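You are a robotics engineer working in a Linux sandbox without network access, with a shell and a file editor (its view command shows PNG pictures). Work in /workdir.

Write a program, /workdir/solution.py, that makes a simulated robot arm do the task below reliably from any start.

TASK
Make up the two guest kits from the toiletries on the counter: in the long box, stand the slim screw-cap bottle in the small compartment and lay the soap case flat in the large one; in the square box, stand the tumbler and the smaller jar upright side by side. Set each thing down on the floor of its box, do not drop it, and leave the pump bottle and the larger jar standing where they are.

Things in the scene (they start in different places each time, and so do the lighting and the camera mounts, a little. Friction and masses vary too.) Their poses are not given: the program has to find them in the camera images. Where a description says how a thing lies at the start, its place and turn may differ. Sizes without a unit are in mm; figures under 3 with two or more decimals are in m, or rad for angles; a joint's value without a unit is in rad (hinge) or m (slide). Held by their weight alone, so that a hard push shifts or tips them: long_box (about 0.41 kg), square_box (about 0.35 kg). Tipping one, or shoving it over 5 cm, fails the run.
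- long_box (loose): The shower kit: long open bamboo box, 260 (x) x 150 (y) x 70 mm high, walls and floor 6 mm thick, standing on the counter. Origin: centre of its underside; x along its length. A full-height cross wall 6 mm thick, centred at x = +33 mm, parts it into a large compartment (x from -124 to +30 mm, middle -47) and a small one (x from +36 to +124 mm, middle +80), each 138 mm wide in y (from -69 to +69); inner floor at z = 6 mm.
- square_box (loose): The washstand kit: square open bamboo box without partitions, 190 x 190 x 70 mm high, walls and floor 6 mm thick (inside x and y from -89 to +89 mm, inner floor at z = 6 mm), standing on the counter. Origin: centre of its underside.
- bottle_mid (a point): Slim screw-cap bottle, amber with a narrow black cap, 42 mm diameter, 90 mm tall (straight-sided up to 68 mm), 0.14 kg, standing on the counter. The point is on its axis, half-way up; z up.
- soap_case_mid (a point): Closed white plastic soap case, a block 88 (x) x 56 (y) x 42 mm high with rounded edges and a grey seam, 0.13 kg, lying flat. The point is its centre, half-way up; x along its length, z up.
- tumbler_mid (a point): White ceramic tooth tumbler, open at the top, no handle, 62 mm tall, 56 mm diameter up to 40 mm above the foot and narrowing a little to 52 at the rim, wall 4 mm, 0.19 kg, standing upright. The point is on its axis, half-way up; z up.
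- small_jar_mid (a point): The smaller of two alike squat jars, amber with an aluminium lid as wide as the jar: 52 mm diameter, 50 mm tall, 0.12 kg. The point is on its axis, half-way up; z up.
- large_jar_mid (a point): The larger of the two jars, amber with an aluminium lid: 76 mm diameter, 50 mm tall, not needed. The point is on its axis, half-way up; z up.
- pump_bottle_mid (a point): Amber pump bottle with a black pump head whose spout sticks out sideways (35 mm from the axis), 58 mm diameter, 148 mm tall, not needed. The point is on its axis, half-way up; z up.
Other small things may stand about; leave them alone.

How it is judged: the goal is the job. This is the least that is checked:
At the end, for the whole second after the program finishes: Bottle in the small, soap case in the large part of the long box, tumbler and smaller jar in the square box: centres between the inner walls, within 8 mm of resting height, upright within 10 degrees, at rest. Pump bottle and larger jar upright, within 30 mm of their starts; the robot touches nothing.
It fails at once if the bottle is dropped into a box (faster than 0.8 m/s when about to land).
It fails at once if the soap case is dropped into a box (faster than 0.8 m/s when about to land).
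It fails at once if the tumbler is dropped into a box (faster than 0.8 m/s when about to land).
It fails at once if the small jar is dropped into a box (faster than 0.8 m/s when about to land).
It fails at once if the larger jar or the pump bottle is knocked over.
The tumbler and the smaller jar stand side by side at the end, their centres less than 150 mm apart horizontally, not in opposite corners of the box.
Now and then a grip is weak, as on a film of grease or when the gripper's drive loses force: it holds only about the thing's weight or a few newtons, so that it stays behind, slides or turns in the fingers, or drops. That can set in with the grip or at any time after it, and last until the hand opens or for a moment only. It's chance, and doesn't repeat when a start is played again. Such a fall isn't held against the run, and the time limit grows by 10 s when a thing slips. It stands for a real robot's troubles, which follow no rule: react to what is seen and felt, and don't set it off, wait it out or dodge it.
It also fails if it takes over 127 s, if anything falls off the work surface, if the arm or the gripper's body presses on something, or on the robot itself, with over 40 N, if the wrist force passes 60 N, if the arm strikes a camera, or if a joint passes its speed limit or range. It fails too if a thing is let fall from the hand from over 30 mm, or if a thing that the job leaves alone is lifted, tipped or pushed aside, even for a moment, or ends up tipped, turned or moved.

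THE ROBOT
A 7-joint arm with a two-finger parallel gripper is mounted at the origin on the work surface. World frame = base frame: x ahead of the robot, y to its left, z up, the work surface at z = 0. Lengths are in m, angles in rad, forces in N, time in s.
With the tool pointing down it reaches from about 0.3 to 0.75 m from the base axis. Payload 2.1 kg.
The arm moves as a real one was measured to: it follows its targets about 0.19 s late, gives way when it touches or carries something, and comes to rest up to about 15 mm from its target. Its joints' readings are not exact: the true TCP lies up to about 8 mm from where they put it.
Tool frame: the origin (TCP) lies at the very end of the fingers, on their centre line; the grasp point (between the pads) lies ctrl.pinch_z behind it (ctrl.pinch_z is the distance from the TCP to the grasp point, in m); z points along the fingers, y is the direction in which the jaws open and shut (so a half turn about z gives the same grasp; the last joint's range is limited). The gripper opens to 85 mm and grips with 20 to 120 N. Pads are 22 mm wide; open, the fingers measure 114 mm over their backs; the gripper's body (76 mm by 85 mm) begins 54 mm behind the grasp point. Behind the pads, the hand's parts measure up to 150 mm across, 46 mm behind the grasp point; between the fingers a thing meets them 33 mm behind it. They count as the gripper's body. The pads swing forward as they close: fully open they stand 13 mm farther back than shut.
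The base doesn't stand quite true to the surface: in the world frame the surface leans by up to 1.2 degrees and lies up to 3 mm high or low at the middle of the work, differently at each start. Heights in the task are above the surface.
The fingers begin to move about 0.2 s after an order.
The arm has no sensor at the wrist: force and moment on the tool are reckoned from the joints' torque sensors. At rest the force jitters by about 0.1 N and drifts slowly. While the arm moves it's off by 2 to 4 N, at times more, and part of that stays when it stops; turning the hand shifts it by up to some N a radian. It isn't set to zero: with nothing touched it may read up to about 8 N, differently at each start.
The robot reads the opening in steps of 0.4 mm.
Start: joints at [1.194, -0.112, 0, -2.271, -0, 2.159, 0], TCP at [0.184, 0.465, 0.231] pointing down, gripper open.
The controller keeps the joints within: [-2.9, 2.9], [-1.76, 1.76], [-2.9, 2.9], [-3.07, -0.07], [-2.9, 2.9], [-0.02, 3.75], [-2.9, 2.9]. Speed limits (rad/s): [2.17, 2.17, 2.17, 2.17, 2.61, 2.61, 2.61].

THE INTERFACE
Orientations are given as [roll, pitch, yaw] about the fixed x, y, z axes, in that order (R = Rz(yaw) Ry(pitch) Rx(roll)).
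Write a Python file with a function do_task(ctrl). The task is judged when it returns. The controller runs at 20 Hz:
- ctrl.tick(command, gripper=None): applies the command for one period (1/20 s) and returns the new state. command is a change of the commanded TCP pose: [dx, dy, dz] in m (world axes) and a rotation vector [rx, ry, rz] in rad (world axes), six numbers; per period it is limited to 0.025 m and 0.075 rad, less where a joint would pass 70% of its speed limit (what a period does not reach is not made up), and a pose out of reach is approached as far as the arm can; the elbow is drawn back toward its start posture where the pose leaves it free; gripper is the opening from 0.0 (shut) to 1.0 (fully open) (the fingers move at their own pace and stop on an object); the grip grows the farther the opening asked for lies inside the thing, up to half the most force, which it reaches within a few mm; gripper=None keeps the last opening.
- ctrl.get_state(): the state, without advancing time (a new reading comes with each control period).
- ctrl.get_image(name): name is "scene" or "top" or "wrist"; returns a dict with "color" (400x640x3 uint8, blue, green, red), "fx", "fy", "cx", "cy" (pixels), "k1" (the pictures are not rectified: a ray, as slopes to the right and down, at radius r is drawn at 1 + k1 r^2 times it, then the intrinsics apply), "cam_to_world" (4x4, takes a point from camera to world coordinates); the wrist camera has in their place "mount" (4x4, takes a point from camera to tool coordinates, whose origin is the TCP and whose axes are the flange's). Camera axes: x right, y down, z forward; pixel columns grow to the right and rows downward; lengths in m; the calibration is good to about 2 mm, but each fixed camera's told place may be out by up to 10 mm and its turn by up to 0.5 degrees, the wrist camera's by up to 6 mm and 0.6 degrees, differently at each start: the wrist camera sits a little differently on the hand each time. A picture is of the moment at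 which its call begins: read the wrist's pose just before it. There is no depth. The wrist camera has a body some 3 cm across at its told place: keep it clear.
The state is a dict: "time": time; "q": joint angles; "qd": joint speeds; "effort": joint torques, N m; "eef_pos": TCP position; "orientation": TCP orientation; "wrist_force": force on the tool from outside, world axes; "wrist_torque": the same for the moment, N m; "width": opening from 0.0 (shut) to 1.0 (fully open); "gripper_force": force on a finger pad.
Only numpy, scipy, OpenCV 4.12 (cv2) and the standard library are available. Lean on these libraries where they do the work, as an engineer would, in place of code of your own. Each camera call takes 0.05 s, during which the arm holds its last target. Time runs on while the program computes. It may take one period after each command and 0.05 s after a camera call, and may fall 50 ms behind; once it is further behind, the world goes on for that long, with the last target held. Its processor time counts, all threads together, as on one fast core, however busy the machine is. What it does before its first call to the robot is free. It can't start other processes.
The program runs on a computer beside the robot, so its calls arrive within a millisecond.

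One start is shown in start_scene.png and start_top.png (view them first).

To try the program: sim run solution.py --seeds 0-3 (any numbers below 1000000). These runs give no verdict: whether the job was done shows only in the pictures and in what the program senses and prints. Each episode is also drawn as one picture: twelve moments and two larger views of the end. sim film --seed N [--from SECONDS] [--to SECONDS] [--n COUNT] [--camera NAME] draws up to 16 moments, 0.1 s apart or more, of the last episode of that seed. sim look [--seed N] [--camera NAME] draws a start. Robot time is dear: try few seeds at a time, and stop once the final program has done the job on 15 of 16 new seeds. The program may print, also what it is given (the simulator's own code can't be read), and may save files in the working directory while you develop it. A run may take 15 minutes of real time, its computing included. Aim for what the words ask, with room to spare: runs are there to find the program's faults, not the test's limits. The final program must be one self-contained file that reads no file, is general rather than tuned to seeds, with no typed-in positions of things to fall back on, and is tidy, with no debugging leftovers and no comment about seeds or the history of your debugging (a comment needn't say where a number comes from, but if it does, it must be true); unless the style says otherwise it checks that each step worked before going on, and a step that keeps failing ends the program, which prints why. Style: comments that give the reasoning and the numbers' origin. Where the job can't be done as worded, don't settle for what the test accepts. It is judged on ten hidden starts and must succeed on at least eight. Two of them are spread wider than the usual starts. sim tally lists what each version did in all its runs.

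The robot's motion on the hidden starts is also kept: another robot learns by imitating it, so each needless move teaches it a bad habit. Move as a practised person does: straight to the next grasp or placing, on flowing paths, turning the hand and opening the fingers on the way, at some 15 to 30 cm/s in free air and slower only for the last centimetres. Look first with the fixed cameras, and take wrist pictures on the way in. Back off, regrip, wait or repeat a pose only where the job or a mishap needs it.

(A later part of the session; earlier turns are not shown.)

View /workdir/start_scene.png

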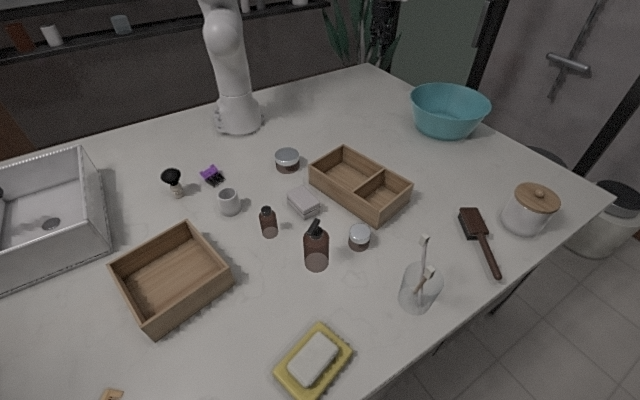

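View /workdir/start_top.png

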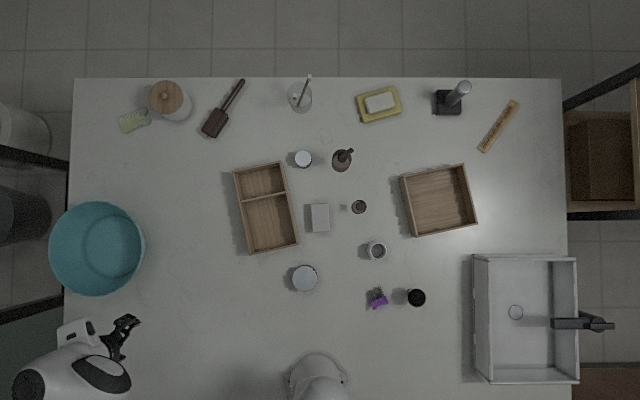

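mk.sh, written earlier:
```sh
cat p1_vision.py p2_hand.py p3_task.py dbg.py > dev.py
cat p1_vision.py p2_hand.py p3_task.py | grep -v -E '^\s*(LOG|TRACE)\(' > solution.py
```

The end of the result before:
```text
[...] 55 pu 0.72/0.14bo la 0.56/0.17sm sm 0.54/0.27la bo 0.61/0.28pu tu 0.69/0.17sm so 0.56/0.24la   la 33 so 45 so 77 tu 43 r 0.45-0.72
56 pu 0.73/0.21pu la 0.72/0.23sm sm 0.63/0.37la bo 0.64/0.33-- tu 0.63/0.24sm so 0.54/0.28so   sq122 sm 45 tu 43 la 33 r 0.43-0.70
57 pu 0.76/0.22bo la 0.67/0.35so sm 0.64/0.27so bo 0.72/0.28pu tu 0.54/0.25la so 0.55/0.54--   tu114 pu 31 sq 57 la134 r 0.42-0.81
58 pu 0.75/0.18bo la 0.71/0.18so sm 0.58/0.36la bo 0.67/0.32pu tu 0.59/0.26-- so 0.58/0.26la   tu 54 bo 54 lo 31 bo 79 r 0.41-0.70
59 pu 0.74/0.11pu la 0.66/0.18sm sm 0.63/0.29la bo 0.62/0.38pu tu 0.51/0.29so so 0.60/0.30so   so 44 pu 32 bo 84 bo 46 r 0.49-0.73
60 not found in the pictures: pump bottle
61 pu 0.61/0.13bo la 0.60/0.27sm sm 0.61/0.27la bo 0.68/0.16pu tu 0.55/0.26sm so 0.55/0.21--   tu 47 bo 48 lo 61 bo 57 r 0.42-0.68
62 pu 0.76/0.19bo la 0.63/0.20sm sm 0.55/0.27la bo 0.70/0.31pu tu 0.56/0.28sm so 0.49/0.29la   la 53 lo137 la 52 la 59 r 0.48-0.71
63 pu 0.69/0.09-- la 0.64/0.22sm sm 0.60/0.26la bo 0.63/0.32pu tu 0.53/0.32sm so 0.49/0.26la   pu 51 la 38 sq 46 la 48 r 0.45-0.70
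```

```bash
cd /workdir; ls; wc -l p*.py; cat p1_vision.py
```

```bash
cd /workdir; cat p2_hand.py; cat tv.py st.py mk.sh
```

```bash
cd /workdir; head -c 29000 p3_task.py
```

```bash
cd /workdir; tail -c +29001 p3_task.py; sim tally
```

```text
a.txt
a0.txt
a1.txt
a2.txt
a3.txt
an.py
an2.py
cap.py
data
dbg.py
dev.py
ed.py
exp1.py
exp2.py
id.py
id2.py
id3.py
id4.py
id5.py
id6.py
id7.py
ih.py
ih2.py
inj.py
looks
mk.sh
old
p1_vision.py
p2_hand.py
p3_task.py
pics
plan_t.py
ren.py
runs
seam.py
solution.py
st.py
st2.py
st3.py
st4.py
start_scene.png
start_top.png
t1.py
tv.py
wv.py
  617 p1_vision.py
  276 p2_hand.py
  586 p3_task.py
   21 plan_t.py
 1500 total
"""Make up two guest kits: bottle and soap case into the long box, tumbler and small jar into the square one.

Everything is planned in the counter's frame (z = 0 on the counter). The two fixed cameras give a map of the
things by fitting their known outlines. Wrist pictures, taken while moving, tell where the hand really is in
that map, which takes out the errors of the joint readings, the camera mounts and the counter's lean.
Lengths are in m, angles in rad.
"""
import copy

import cv2
import numpy as np
from scipy import ndimage
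from scipy.spatial.transform import Rotation

cv2.setNumThreads(1)        # the time of all threads is charged, so more of them gain nothing


class Failure(Exception):
    """A step that cannot be done or keeps failing; the text says why."""


# ---------------------------------------------------------------- poses (4x4 matrices)

def pose(position=(0, 0, 0), rotvec=(0, 0, 0)):
    T = np.eye(4)
    T[:3, :3] = cv2.Rodrigues(np.array(rotvec, float))[0]
    T[:3, 3] = position
    return T


def inverse(T):
    out = np.eye(4)
    out[:3, :3] = T[:3, :3].T
    out[:3, 3] = -T[:3, :3].T @ T[:3, 3]
    return out


def apply(T, points):
    return points @ T[:3, :3].T + T[:3, 3]


def rotvec_of(T):
    return Rotation.from_matrix(T[:3, :3]).as_rotvec()


def nudged(T, step):
    """T shifted by step[:3] and turned about its own origin by step[3:], both in the parent's axes."""
    out = pose(rotvec=step[3:]) @ T
    out[:3, 3] = T[:3, 3] + step[:3]
    return out


def difference(A, B):
    """The step that nudges B onto A."""
    return np.r_[A[:3, 3] - B[:3, 3], rotvec_of(A @ inverse(B))]


def yaw_of(T):
    return np.arctan2(T[1, 0], T[0, 0])


def wrap(angle):
    return (angle + np.pi) % (2 * np.pi) - np.pi


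def grid(*axes):
    return np.stack(np.meshgrid(*axes, indexing="ij"), -1).reshape(-1, len(axes))


# ---------------------------------------------------------------- shapes
# A shape has its origin in the middle of its underside. edges(eye) gives the edges seen from a point as rows
# of (point, tangent, direction away from the material, kind of edge); patches(eye) gives points
# whose colour is known; distance(points) is the signed distance to the solid.

UP = np.array([0.0, 0.0, 1.0])
PLAIN, LIT, AMBER, DARK = range(4)  # colours: white or metal, the same facing the light, amber, black
ANY, WOOD, MOUTH = range(3)         # edges: any change, wood against counter, a bright rim against its hollow


def edge_rows(points, tangent, outward, kind=ANY):
    rows = np.empty((len(points), 10))
    rows[:, :3], rows[:, 3:6], rows[:, 6:9], rows[:, 9] = points, tangent, outward, kind
    return rows


def circle(count):
    a = np.arange(count) * 2 * np.pi / count
    return np.c_[np.cos(a), np.sin(a), 0 * a]


def prism_distance(sideways, z, bottom, top):
    vertical = np.maximum(bottom - z, z - top)
    return (np.hypot(np.maximum(sideways, 0), np.maximum(vertical, 0))
            + np.minimum(np.maximum(sideways, vertical), 0))


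def rectangle_distance(x, y, half):
    return prism_distance(np.abs(x) - half[0], y, -half[1], half[1])


class Round:
    """A turned shape. rings: (radius, z, side it shows from: 1 above, -1 below, 0 only the near half);
    walls: (radius, z, radius, z) of straight sides; solids: (radius, z0, z1); bands: (radius, z, colour) round
    the side; top: (radius, colour); mouth: the inner radius of an open top."""
    turns = (0.0,)

    def __init__(self, rings, walls, solids, bands, top, mouth=None):
        self.walls, self.solids, self.bands, self.top = walls, solids, np.array(bands), top
        self.radius, self.height = solids[0][0], max(s[2] for s in solids)
        self.width = 2 * self.radius
        rows, sides = [], []
        for r, z, side in rings + ([(mouth, self.height, 1)] if mouth else []):
            out = circle(int(2 * np.pi * r / 0.006))
            outward, kind = (-out, MOUTH) if r == mouth else (out, ANY)
            rows.append(edge_rows(r * out + z * UP, np.cross(UP, out), outward, kind))
            sides += [side] * len(out)
        self.rings, self.sides = np.vstack(rows), np.array(sides)

    def edges(self, eye):
        to_eye = eye - self.rings[:, :3]
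        near_side = ((to_eye * self.rings[:, 6:9]).sum(1) > 0) & (self.rings[:, 9] == ANY)
        rows = [self.rings[near_side | (self.sides * to_eye[:, 2] > 0)]]
        reach, bearing = np.hypot(*eye[:2]), np.arctan2(eye[1], eye[0])
        for r0, z0, r1, z1 in self.walls:
            if reach > 1.2 * r0:
                u = np.arange(0.003, z1 - z0, 0.006)[:, None] / (z1 - z0)
                for a in bearing + np.arccos(r0 / reach) * np.array([-1, 1]):
                    out = np.array([np.cos(a), np.sin(a), 0])
                    along = (r1 - r0) * out + (z1 - z0) * UP
                    rows.append(edge_rows(r0 * out + z0 * UP + u * along, along / (z1 - z0), out))
        return np.vstack(rows)

    def patches(self, eye):
        """The ends and the side each count only when seen fairly squarely."""
        rows = np.zeros((0, 4))
        reach = np.hypot(*eye[:2])
        if abs(eye[2]) > 0.3 * reach:
            r, z, colour = (self.top[0], self.height, self.top[1]) if eye[2] > 0 else (0.012, 0, self.bands[0, 2])
            rows = np.c_[r * circle(5) + z * UP, [colour] * 5]
        if reach > 0.5 * abs(eye[2]):
            r, z, colour = np.repeat(self.bands, 3, 0).T
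            a = np.arctan2(eye[1], eye[0]) + np.tile([-0.6, 0, 0.6], len(self.bands))
            rows = np.vstack([rows, np.c_[r * np.cos(a), r * np.sin(a), z, colour]])
        return rows[:, :3], rows[:, 3].astype(int)

    def distance(self, p):
        r = np.hypot(p[..., 0], p[..., 1])
        return np.min([prism_distance(r - radius, p[..., 2], z0, z1) for radius, z0, z1 in self.solids], 0)


class Pump(Round):
    """The spout points along x. It counts as reaching down to the counter, since the hand comes from above."""

    def distance(self, p):
        spout = np.hypot(p[..., 0] - np.clip(p[..., 0], 0, 0.028), p[..., 1]) - 0.009
        return np.minimum(super().distance(p), prism_distance(spout, p[..., 2], 0, self.height))


class Block:
    """A cuboid. Each edge is stored with the normals of its two faces, which decide whether it shows."""
    turns = np.arange(0, np.pi, np.pi / 16)

    def __init__(self, size, spacing=0.006):
        self.half, self.height, self.width = np.array(size) / 2, size[2], size[1]
        self.radius = np.hypot(*self.half[:2])
        rows, faces = [], []
        for axis in range(3):
            along, a, b = np.roll(np.eye(3), -axis, 0)
            s = np.linspace(-1, 1, int(size[axis] / spacing))[1:-1, None] * along
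            for i, j in grid([-1, 1], [-1, 1]):
                rows.append(edge_rows((s + i * a + j * b + UP) * self.half, along, i * a + j * b))
                faces += [(i * a, j * b)] * len(s)
        self.rows, self.faces = np.vstack(rows), np.array(faces)

    def facing(self, eye):
        return (np.einsum("nfk,nk->nf", self.faces, eye - self.rows[:, :3]) > 0).sum(1)

    def edges(self, eye):
        return self.rows[self.facing(eye) > 0]

    def patches(self, eye):
        points = (grid([-0.6, 0, 0.6], [-0.5, 0.5], [0]) + UP) * self.half
        return points, np.full(len(points), LIT)

    def distance(self, p):
        return prism_distance(rectangle_distance(p[..., 0], p[..., 1], self.half), p[..., 2], 0, self.height)


class Box(Block):
    """An open bamboo box; cells are its compartments as (middle x, half length, half width)."""
    FLOOR = 0.006

    def __init__(self, size, cells):
        super().__init__(size, spacing=0.010)
        self.cells = cells
        rims = []
        for x, half_length, half_width in cells:
            cell = Block((2 * half_length, 2 * half_width, self.height), spacing=0.010).rows
            cell = cell[cell[:, 2] == self.height]
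            rims.append(edge_rows(cell[:, :3] + [x, 0, 0], cell[:, 3:6], cell[:, 6:9] * [-1, -1, 0], MOUTH))
        self.rims = np.vstack(rims)

    def edges(self, eye):
        """The outline, which the wood's colour marks in any light; from close by also the rims' inner edges."""
        rows = self.rows[self.facing(eye) == 1]
        rows[:, 9] = WOOD
        return np.vstack([rows, self.rims]) if eye[2] < 0.45 else rows

    def distance(self, p):
        d = super().distance(p)
        for x, *half in self.cells:
            hollow = prism_distance(rectangle_distance(p[..., 0] - x, p[..., 1], half), p[..., 2], self.FLOOR, 1)
            d = np.maximum(d, -hollow)
        return d


def jar(r):
    return Round(rings=[(r - 0.001, 0, -1), (r, 0.036, 0), (r, 0.050, 1)], walls=[(r, 0, r, 0.050)],
                 solids=[(r, 0, 0.050)], top=(0.6 * r, LIT),
                 bands=[(r, 0.010, AMBER), (r, 0.022, AMBER), (r, 0.044, PLAIN)])


# Main sizes are the task's; lid seams, caps and the pump's shoulder were read off the camera pictures.
BOXES = {
    "long box": Box((0.260, 0.150, 0.070), [(-0.047, 0.077, 0.069), (0.080, 0.044, 0.069)]),
    "square box": Box((0.190, 0.190, 0.070), [(0.0, 0.089, 0.089)]),
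}
TOILETRIES = {
    "pump bottle": Pump(rings=[(0.0275, 0, 1)], walls=[(0.029, 0, 0.029, 0.100)],
                        solids=[(0.029, 0, 0.115), (0.015, 0.115, 0.148)],
                        bands=[(0.029, 0.030, AMBER), (0.029, 0.085, AMBER)], top=(0.002, DARK)),
    "large jar": jar(0.038),
    "small jar": jar(0.026),
    "bottle": Round(rings=[(0.0198, 0, 1), (0.0125, 0.090, 1)],
                    walls=[(0.021, 0, 0.021, 0.068), (0.013, 0.077, 0.013, 0.090)],
                    solids=[(0.021, 0, 0.076), (0.013, 0.076, 0.090)], top=(0.005, DARK),
                    bands=[(0.021, 0.020, AMBER), (0.021, 0.050, AMBER), (0.013, 0.083, DARK)]),
    "tumbler": Round(rings=[(0.028, 0, -1), (0.026, 0.062, 1)], mouth=0.022,
                     walls=[(0.028, 0, 0.028, 0.040), (0.028, 0.040, 0.026, 0.062)], solids=[(0.028, 0, 0.062)],
                     bands=[(0.028, 0.012, PLAIN), (0.028, 0.030, PLAIN)], top=(0.012, PLAIN)),
    "soap case": Block((0.088, 0.056, 0.042)),
}


class Thing:
    def __init__(self, name, shape, T):
        self.name, self.shape, self.T = name, shape, T

    def distance(self, points):
        return self.shape.distance(apply(inverse(self.T), points))

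    def middle(self):
        return apply(self.T, UP * self.shape.height / 2)


# ---------------------------------------------------------------- pictures

def sample(image, pixels):
    return cv2.remap(image, pixels.astype(np.float32), None, cv2.INTER_LINEAR, borderMode=cv2.BORDER_REPLICATE)


class View:
    """One picture (or the mean of several) and the pose T of its camera."""
    # Channels: brightness, red-blue and green-magenta. Colour is nearly free of noise, so it weighs more.
    MIX = np.array([[0.114, 0.587, 0.299], [-1.5, 0, 1.5], [-1.0, 2.0, -1.0]], np.float32)

    def __init__(self, shots, T):
        shot = shots[0]
        self.T, self.k1 = T, shot["k1"]
        self.focal, self.centre = np.array([shot["fx"], shot["fy"]]), np.array([shot["cx"], shot["cy"]])
        colour = sum(s["color"].astype(np.float32) for s in shots)
        # The middle of each picture is mostly counter: scale it to a neutral 128, which undoes the lighting.
        counter = np.median(colour[80:260:4, 160:480:4].reshape(-1, 3), 0)
        self.image = cv2.transform(colour, self.MIX * (128 / counter))
        self.usable = np.zeros(colour.shape[:2], np.uint8)
        self.usable[4:-4, 4:-4] = 1
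        self.cue_maps = None

    def coarse(self, factor):
        """The same view with fewer pixels, in which a search may take larger steps."""
        view = copy.copy(self)
        view.image = cv2.resize(self.image, None, fx=1 / factor, fy=1 / factor, interpolation=cv2.INTER_AREA)
        view.usable = cv2.resize(self.usable, view.image.shape[1::-1], interpolation=cv2.INTER_NEAREST)
        view.usable[[0, -1]] = view.usable[:, [0, -1]] = 0
        view.focal, view.centre, view.cue_maps = self.focal / factor, (self.centre + 0.5) / factor - 0.5, None
        return view

    def project(self, points):
        p = apply(inverse(self.T), points)
        slope = p[..., :2] / np.maximum(p[..., 2:], 0.01)
        r2 = np.minimum((slope ** 2).sum(-1, keepdims=True), 3.0)
        return slope * (1 + self.k1 * r2) * self.focal + self.centre

    def index(self, pixels):
        """Flat indices of the nearest pixels; whatever lies outside lands on the unusable border."""
        h, w = self.usable.shape
        u, v = np.rint(pixels[..., 0]).astype(int), np.rint(pixels[..., 1]).astype(int)
        return np.clip(v, 0, h - 1) * w + np.clip(u, 0, w - 1)

    def cues(self):
        """Maps for searching: edge direction (as a doubled angle, so that light-on-dark equals dark-on-light,
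        and saturating, so that a faint edge counts like a strong one), and the fit to each colour, -1..1."""
        if self.cue_maps is None:
            smooth = cv2.GaussianBlur(self.image, (0, 0), 0.6)
            gx, gy = (cv2.Sobel(smooth, -1, dx, 1 - dx, scale=1 / 8) for dx in (1, 0))
            xx, yy, xy = (cv2.transform(m, np.ones((1, 3))) for m in (gx * gx, gy * gy, gx * gy))
            direction = np.dstack([xx - yy, 2 * xy]) * (self.usable / (xx + yy + 2.5 ** 2))[..., None]
            direction = cv2.GaussianBlur(direction, (0, 0), 0.7)
            light, red, green = cv2.split(smooth)
            red, green = red / (light + 10), green / (light + 10)
            # In the pictures amber shows a red share of 0.1 to 0.3, white and aluminium -0.2 to 0.05.
            amber = np.minimum((red - 0.05) / 0.05, (green + 0.25) / 0.08)
            plain = np.min([(0.12 - red) / 0.06, (0.2 - np.abs(green)) / 0.08, (light - 45) / 15], 0)
            colours = np.clip([plain, np.minimum(plain, (light - 82) / 15), amber, (100 - light) / 30], -1, 1) * self.usable
            self.cue_maps = (direction[..., 0] + 1j * direction[..., 1]).ravel(), colours.reshape(4, -1)
        return self.cue_maps

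    def sees(self, thing):
        points = apply(thing.T, thing.shape.edges(apply(inverse(thing.T), self.T[:3, 3]))[::3, :3])
        return self.usable.ravel()[self.index(self.project(points))].sum() >= 3

    def outline(self, thing, others=(), shown_only=False):
        """The thing's edges not hidden by others: points in space, pixels, outward normals, kinds."""
        rows = thing.shape.edges(apply(inverse(thing.T), self.T[:3, 3]))
        points = apply(thing.T, rows[:, :3])
        keep = np.ones(len(points), bool)
< truncated lines 377-391 >
... is not thing]
        if others:
            rays = self.T[:3, 3] - points
            rays /= np.linalg.norm(rays, axis=1, keepdims=True)
            for other in others:
                # Only rays that pass the other's bounding sphere need to be followed.
                to_other = other.middle() - points
                bound = np.hypot(other.shape.radius, other.shape.height / 2) + 0.003
                along = (to_other * rays).sum(1)
                near = np.flatnonzero((to_other ** 2).sum(1) - np.maximum(along, 0) ** 2 < bound ** 2)
                if len(near):
                    s = np.maximum(along[near, None] + np.arange(-bound, bound, 0.010), 0.012)
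                    keep[near] &= other.distance(points[near, None] + s[..., None] * rays[near, None]).min(1) > 0.003
        return keep

    def edge_offsets(self, pixels, normals, kinds, reach):
        """How far along each normal the best edge lies within reach pixels, and a weight 0..1 for it."""
        s = np.arange(-np.ceil(reach) - 1, np.ceil(reach) + 1.01, 0.5)
        profile = sample(self.image, pixels[:, None] + s[:, None] * normals[:, None])
        slope = profile[:, 2:] - profile[:, :-2]
        strength = np.select([kinds[:, None] == WOOD, kinds[:, None] == MOUTH], [-slope[..., 1], -slope[..., 0]],
                             np.linalg.norm(slope, axis=2)).clip(0)
        s = s[1:-1]
        left, mid, right = strength[:, :-2], strength[:, 1:-1], strength[:, 2:]
        merit = np.where((mid >= left) & (mid > right), mid / (mid + 6), 0) * np.exp(-(s[1:-1] / reach) ** 2)
        at = np.arange(len(pixels)), merit.argmax(1)
        left, mid, right = left[at], mid[at], right[at]
        offset = s[1:-1][at[1]] + 0.25 * (right - left) / np.maximum(2 * mid - left - right, 1e-3)
        weight = (merit[at] > 0) * mid ** 2 / (mid ** 2 + 5 ** 2) * self.usable.ravel()[self.index(pixels)]
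        return np.clip(offset, -reach, reach), weight


def spread(*sigmas):
    """The covariance of independent pose errors: six standard deviations for each body."""
    return np.diag(np.concatenate(sigmas) ** 2.0)


def fit(views, things, covariance, reaches, others=()):
    """Adjust the poses of cameras and things so that the modelled edges fall on the pictured ones.

    An iterated, robust Kalman update: `covariance` is that of the poses (cameras first), and the search along
    each edge's normal narrows through `reaches`. Returns the share of the edges in view that were met, and the
    new covariance.
    """
    bodies = [*views, *things]
    values, vectors = np.linalg.eigh(covariance)
    root = vectors * np.sqrt(values.clip(0))
    moved = np.zeros(len(root))
    pairs = [(i, j) for i, view in enumerate(views) for j in range(len(views), len(bodies)) if view.sees(bodies[j])]
    met, information = 0.0, np.eye(len(root))
    for reach in reaches:
        blocks = []
        for i, j in pairs:
            view, thing = bodies[i], bodies[j]
            points, pixels, normals, kinds = view.outline(thing, [*things, *others], shown_only=True)
            if len(points) < 6:
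                continue
            eye, R = view.T[:3, 3], view.T[:3, :3]
            p = (points - eye) @ R
            scale = view.focal[0] / p[:, 2].mean()                       # pixels per metre
            span = max(reach * scale, 1.5)
            offset, weight = view.edge_offsets(pixels, normals, kinds, span)
            n = normals * view.focal / p[:, 2:]
            pull = np.c_[n, -(n * p[:, :2]).sum(1) / p[:, 2]] @ R.T      # pixels of offset per metre of the point
            J = (np.c_[pull, np.cross(points - thing.T[:3, 3], pull)] @ root[6 * j:6 * j + 6]
                 - np.c_[pull, np.cross(points - eye, pull)] @ root[6 * i:6 * i + 6])
            # Neighbouring edge points share their errors, so each counts as good to 1.5 pixels or 1.5 mm only.
            blocks.append((J / span, offset / span, weight, weight * (span / max(1.5, 0.0015 * scale)) ** 2))
        if not blocks:
            break
        J, offset, clear, weight = (np.concatenate(part) for part in zip(*blocks))
        step = np.zeros(len(root))
        for tolerance in (1.0, 0.6, 0.4, 0.4):
            w = weight / (1 + ((offset - J @ step) / tolerance) ** 2) ** 2
            information = J.T @ (J * w[:, None]) + np.eye(len(root))
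            step = np.linalg.solve(information, J.T @ (w * offset) - moved)
        moved += step
        for body, delta in zip(bodies, (root @ step).reshape(-1, 6)):
            body.T = nudged(body.T, delta)
        met = np.mean((np.abs(offset - J @ step) < 0.6) & (clear > 0.3))
    return met, root @ np.linalg.solve(information, root.T)


def likeness(thing, views, shifts, others=()):
    """How well the pictures show the thing if it is moved by each of some small shifts; about 0 if not at all."""
    edge_sum, colour_sum = np.zeros((2, len(shifts)))
    edge_count = colour_count = 0
    for view in views:
        direction, colours = view.cues()
        shift = view.project(thing.middle() + shifts) - view.project(thing.middle())
        _, pixels, normals, kinds = view.outline(thing, others)
        at = view.index(pixels + shift[:, None])
        match = (direction[at] * (normals[:, 0] - 1j * normals[:, 1]) ** 2).real
        mouth = kinds == MOUTH
        if mouth.any():
            rim, hollow = (view.image.reshape(-1, 3)[view.index(pixels[mouth] + side * normals[mouth] + shift[:, None]), 0]
                           for side in (-0.8, 1.5))
            match[:, mouth] = np.clip((rim - hollow) / 20, -1, 1) * view.usable.ravel()[at[:, mouth]]
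        edge_sum += match.sum(1)
        edge_count += view.usable.ravel()[at].sum(1)
        points, colour = thing.shape.patches(apply(inverse(thing.T), view.T[:3, 3]))
        points = apply(thing.T, points)
        keep = view.unhidden(points, thing, others)
        at = view.index(view.project(points[keep]) + shift[:, None])
        colour_sum += colours[colour[keep], at].sum(1)
        colour_count += view.usable.ravel()[at].sum(1)
    # The 10 added keeps a few chance matches of a mostly hidden outline from scoring high.
    return edge_sum / (edge_count + 10) - 0.3 * (colour_count - colour_sum) / (colour_count + 1)


FIXED = np.zeros(6)


def level(shift, turn):
    """Standard deviations for a thing that rests on the counter."""
    return np.array([shift, shift, 0, 0, 0, turn])


def candidates(name, views, places, others, rest, turns, tile_size):
    """The likeliest poses of a toiletry, resting in attitude `rest` on one of the places, refined by fitting."""
    shape = TOILETRIES[name]
    hiding = others if tile_size < 0.05 else ()     # what hides the middle of a large tile says little of the rest
    scores = np.zeros((len(places), len(turns)))
    # Over a tile the outline keeps its shape well enough to be merely slid across the pictures.
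    tiles = np.floor(places[:, :2] / tile_size) @ [1, 1000]
    for tile in np.unique(tiles):
        members = tiles == tile
        for k, turn in enumerate(turns):
            thing = Thing(name, shape, pose(places[members].mean(0), turn * UP) @ rest)
            scores[members, k] = likeness(thing, views, places[members] - places[members].mean(0), hiding)
    found = []
    for _ in range(5):
        i, k = np.unravel_index(scores.argmax(), scores.shape)
        scores[np.linalg.norm(places - places[i], axis=1) < 0.02] = -9
        thing = Thing(name, shape, pose(places[i], turns[k] * UP) @ rest)
        fit(views, [thing], spread(*[FIXED] * len(views), level(0.005, 0.1 * (len(turns) > 1))), (0.006, 0.004), others)
        found.append(thing)
    return found


def score(thing, views, others):
    return likeness(thing, views, np.zeros((1, 3)), others)[0]


def slide_camera(view, things, span, step, heights=(0.0,)):
    """Shift a camera, by up to span sideways, to where the outlines match best: a start for fit()."""
    direction, _ = view.cues()
    shifts = grid(*[np.arange(-span, span + 1e-6, step)] * 2, [0])
    start, best = view.T, (-np.inf, None)
    for height in heights:
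        view.T = pose(height * UP) @ start
        total = -2 * (shifts ** 2).sum(1) / span ** 2       # of equally good matches, take the nearest
        for thing in things:
            _, pixels, normals, _ = view.outline(thing, things)
            slide = view.project(thing.middle() - shifts) - view.project(thing.middle())
            wanted = (normals[:, 0] - 1j * normals[:, 1]) ** 2
            total += (direction[view.index(pixels + slide[:, None])] * wanted).real.sum(1)
        if total.max() > best[0]:
            best = total.max(), pose(shifts[total.argmax()]) @ view.T
    view.T = best[1]


def find_boxes(top):
    """The boxes are the two wood-coloured rectangles of the right size in the top view."""
    light, red, green = cv2.split(cv2.GaussianBlur(top.image, (0, 0), 1.0))
    # Bamboo shows a red share of 0.3 to 0.45, less under glare; the counter about 0.
    wood = np.clip((red / (light + 10) - 0.10) / 0.12, 0, 1) * (np.abs(green) < 0.6 * red)
    # The mask is laid out flat at rim height, 5 mm a cell, and matched with each box at every turn.
    cell, xs, ys = 0.005, np.arange(0.15, 0.9, 0.005), np.arange(-0.65, 0.65, 0.005)
    flat = sample(wood, top.project(grid(xs, ys, [0.06])).reshape(len(xs), len(ys), 2))
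    offsets = grid(*[np.arange(-36, 37) * cell] * 2, [0])
    boxes = []
    for name, shape in BOXES.items():
        best = (0.0, None)
        for turn in np.arange(0, np.pi, np.pi / 36):
            p = apply(pose(rotvec=-turn * UP), offsets)
            d = rectangle_distance(p[:, 0], p[:, 1], shape.half).reshape(73, 73)
            kernel = (d < 0) * 1.0 - ((d >= 0.005) & (d < 0.025))
            match = cv2.filter2D(flat, -1, (kernel / (d < 0).sum()).astype(np.float32), borderType=cv2.BORDER_CONSTANT)
            i, j = np.unravel_index(match.argmax(), match.shape)
            if match[i, j] > best[0]:
                best = (match[i, j], pose((xs[i], ys[j], 0), turn * UP))
        if best[0] < 0.55:
            raise Failure(f"the {name} is not to be seen")
        boxes.append(Thing(name, shape, best[1]))
    return boxes


def orient_long_box(box, views):
    """Turn the box's frame so that the cross wall lies at +33 mm: its top shows as a sharp line across the box."""
    def line(x):
        points = apply(box.T, grid(x + np.arange(-0.012, 0.0121, 0.002), np.linspace(-0.05, 0.05, 15), [0.07]))
        profiles = [sample(v.image, v.project(points).reshape(13, 15, 2))[..., 0].mean(1) for v in views]
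        return sum(p[4:9].max() - (p[:3].mean() + p[-3:].mean()) / 2 + np.abs(np.diff(p)).max() for p in profiles)
    if line(-0.033) > line(0.033):
        box.T = box.T @ pose(rotvec=np.pi * UP)


def orient_pump(pump, views):
    """Turn the pump bottle's frame to its spout: the direction in which the pictures are darkest at its height."""
    directions = circle(36)
    points = apply(pump.T, directions[:, None] * np.linspace(0.016, 0.032, 5)[:, None] + 0.142 * UP)
    light = sum(sample(v.image, v.project(points))[..., 0].mean(1) for v in views)
    pump.T = pump.T @ pose(rotvec=light.argmin() * 2 * np.pi / 36 * UP)


def busy_places(view, places):
    """The places with some edge near them in the view; bare counter need not be searched."""
    direction, _ = view.cues()
    edginess = cv2.blur(np.abs(direction).reshape(view.usable.shape), (21, 21))
    return places[edginess.ravel()[view.index(view.project(places + 0.045 * UP))] > 0.12]


def work_area():
    """A 4 mm grid over what lies ahead of the robot and within its reach of 0.3 to 0.75 m, with a margin."""
    places = grid(np.arange(0.24, 0.80, 0.004), np.arange(-0.44, 0.44, 0.004), [0.0])
    reach = np.hypot(places[:, 0], places[:, 1])
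    return places[(reach > 0.28) & (reach < 0.82)]


# A fixed camera's told pose is out by up to 10 mm and 0.5 degrees, and the counter leans by up to 1.2 degrees.
FIXED_CAMERA_SIGMA = np.array([0.010, 0.010, 0.008, 0.010, 0.010, 0.006])
SURE = 0.25     # likeness below which a thing counts as not found


def survey(top, scene):
    """Find all eight things. The boxes come first, since they bring the two cameras into agreement."""
    views = [top, scene]
    things = find_boxes(top)
    free = [level(0.05, 0.05)] * 2
    fit([top], things, spread(FIXED, *free), (0.015, 0.009))
    slide_camera(scene, things, 0.04, 0.002)
    fit(views, things, spread(*[FIXED_CAMERA_SIGMA] * 2, *free), (0.015, 0.012, 0.009, 0.006))
    orient_long_box(things[0], views)

    places = busy_places(top, work_area())
    for box in things:
        p = apply(inverse(box.T), places)
        places = places[rectangle_distance(p[:, 0], p[:, 1], box.shape.half) > 0.018]
    pool = []
    for name, shape in TOILETRIES.items():
        pool += candidates(name, views, places, things, np.eye(4), shape.turns, tile_size=0.08)
    # The clearest find is accepted first; it then rules out rivals on its spot and explains what it hides.
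    while len(things) < len(BOXES) + len(TOILETRIES):
        scores = [score(c, views, things) for c in pool]
        if not pool or max(scores) < SURE:
            missing = [name for name in TOILETRIES if name not in [t.name for t in things]]
            raise Failure("not found in the pictures: " + ", ".join(missing))
        best = pool[int(np.argmax(scores))]
        things.append(best)
        pool = [c for c in pool if c.name != best.name and best.distance(c.middle()) > c.shape.width / 2 - 0.008]
    fit(views, things, spread(*[FIXED_CAMERA_SIGMA / 3] * 2, *[level(0.005, 0.05)] * len(things)), (0.006, 0.004))
    things = {thing.name: thing for thing in things}
    orient_pump(things["pump bottle"], views)
    return things


def search_dropped(thing, views, places, others, upright_only=False):
    """The pose of a dropped thing on one of the places, standing or not; None if it is not to be seen."""
    shape = thing.shape
    for other in others:
        places = places[other.distance(places + 0.025 * UP) > 0.016]
    if not len(places):
        return None
    side = shape.half[0] if isinstance(shape, Block) else shape.radius
    attitudes = [(np.eye(4), shape.turns),
                 (pose((-shape.height / 2, 0, side), (0, np.pi / 2, 0)), np.arange(0, 2 * np.pi, np.pi / 10))]
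    if isinstance(shape, Round):        # upside down; the soap case looks the same either way
        attitudes.append((pose(shape.height * UP, (0, np.pi, 0)), shape.turns))
    best = (SURE + 0.05, None)
    for rest, turns in attitudes[:1 if upright_only else None]:
        for found in candidates(thing.name, views, places, others, rest, turns, tile_size=0.03 if upright_only else 0.045):
            LOG("cand", found.T[:3, 3], found.T[:3, 2], score(found, views, others))
            best = max(best, (score(found, views, others), found.T), key=lambda entry: entry[0])
        if best[0] > 0.5:               # plainly standing
            break
    return best[1]
```

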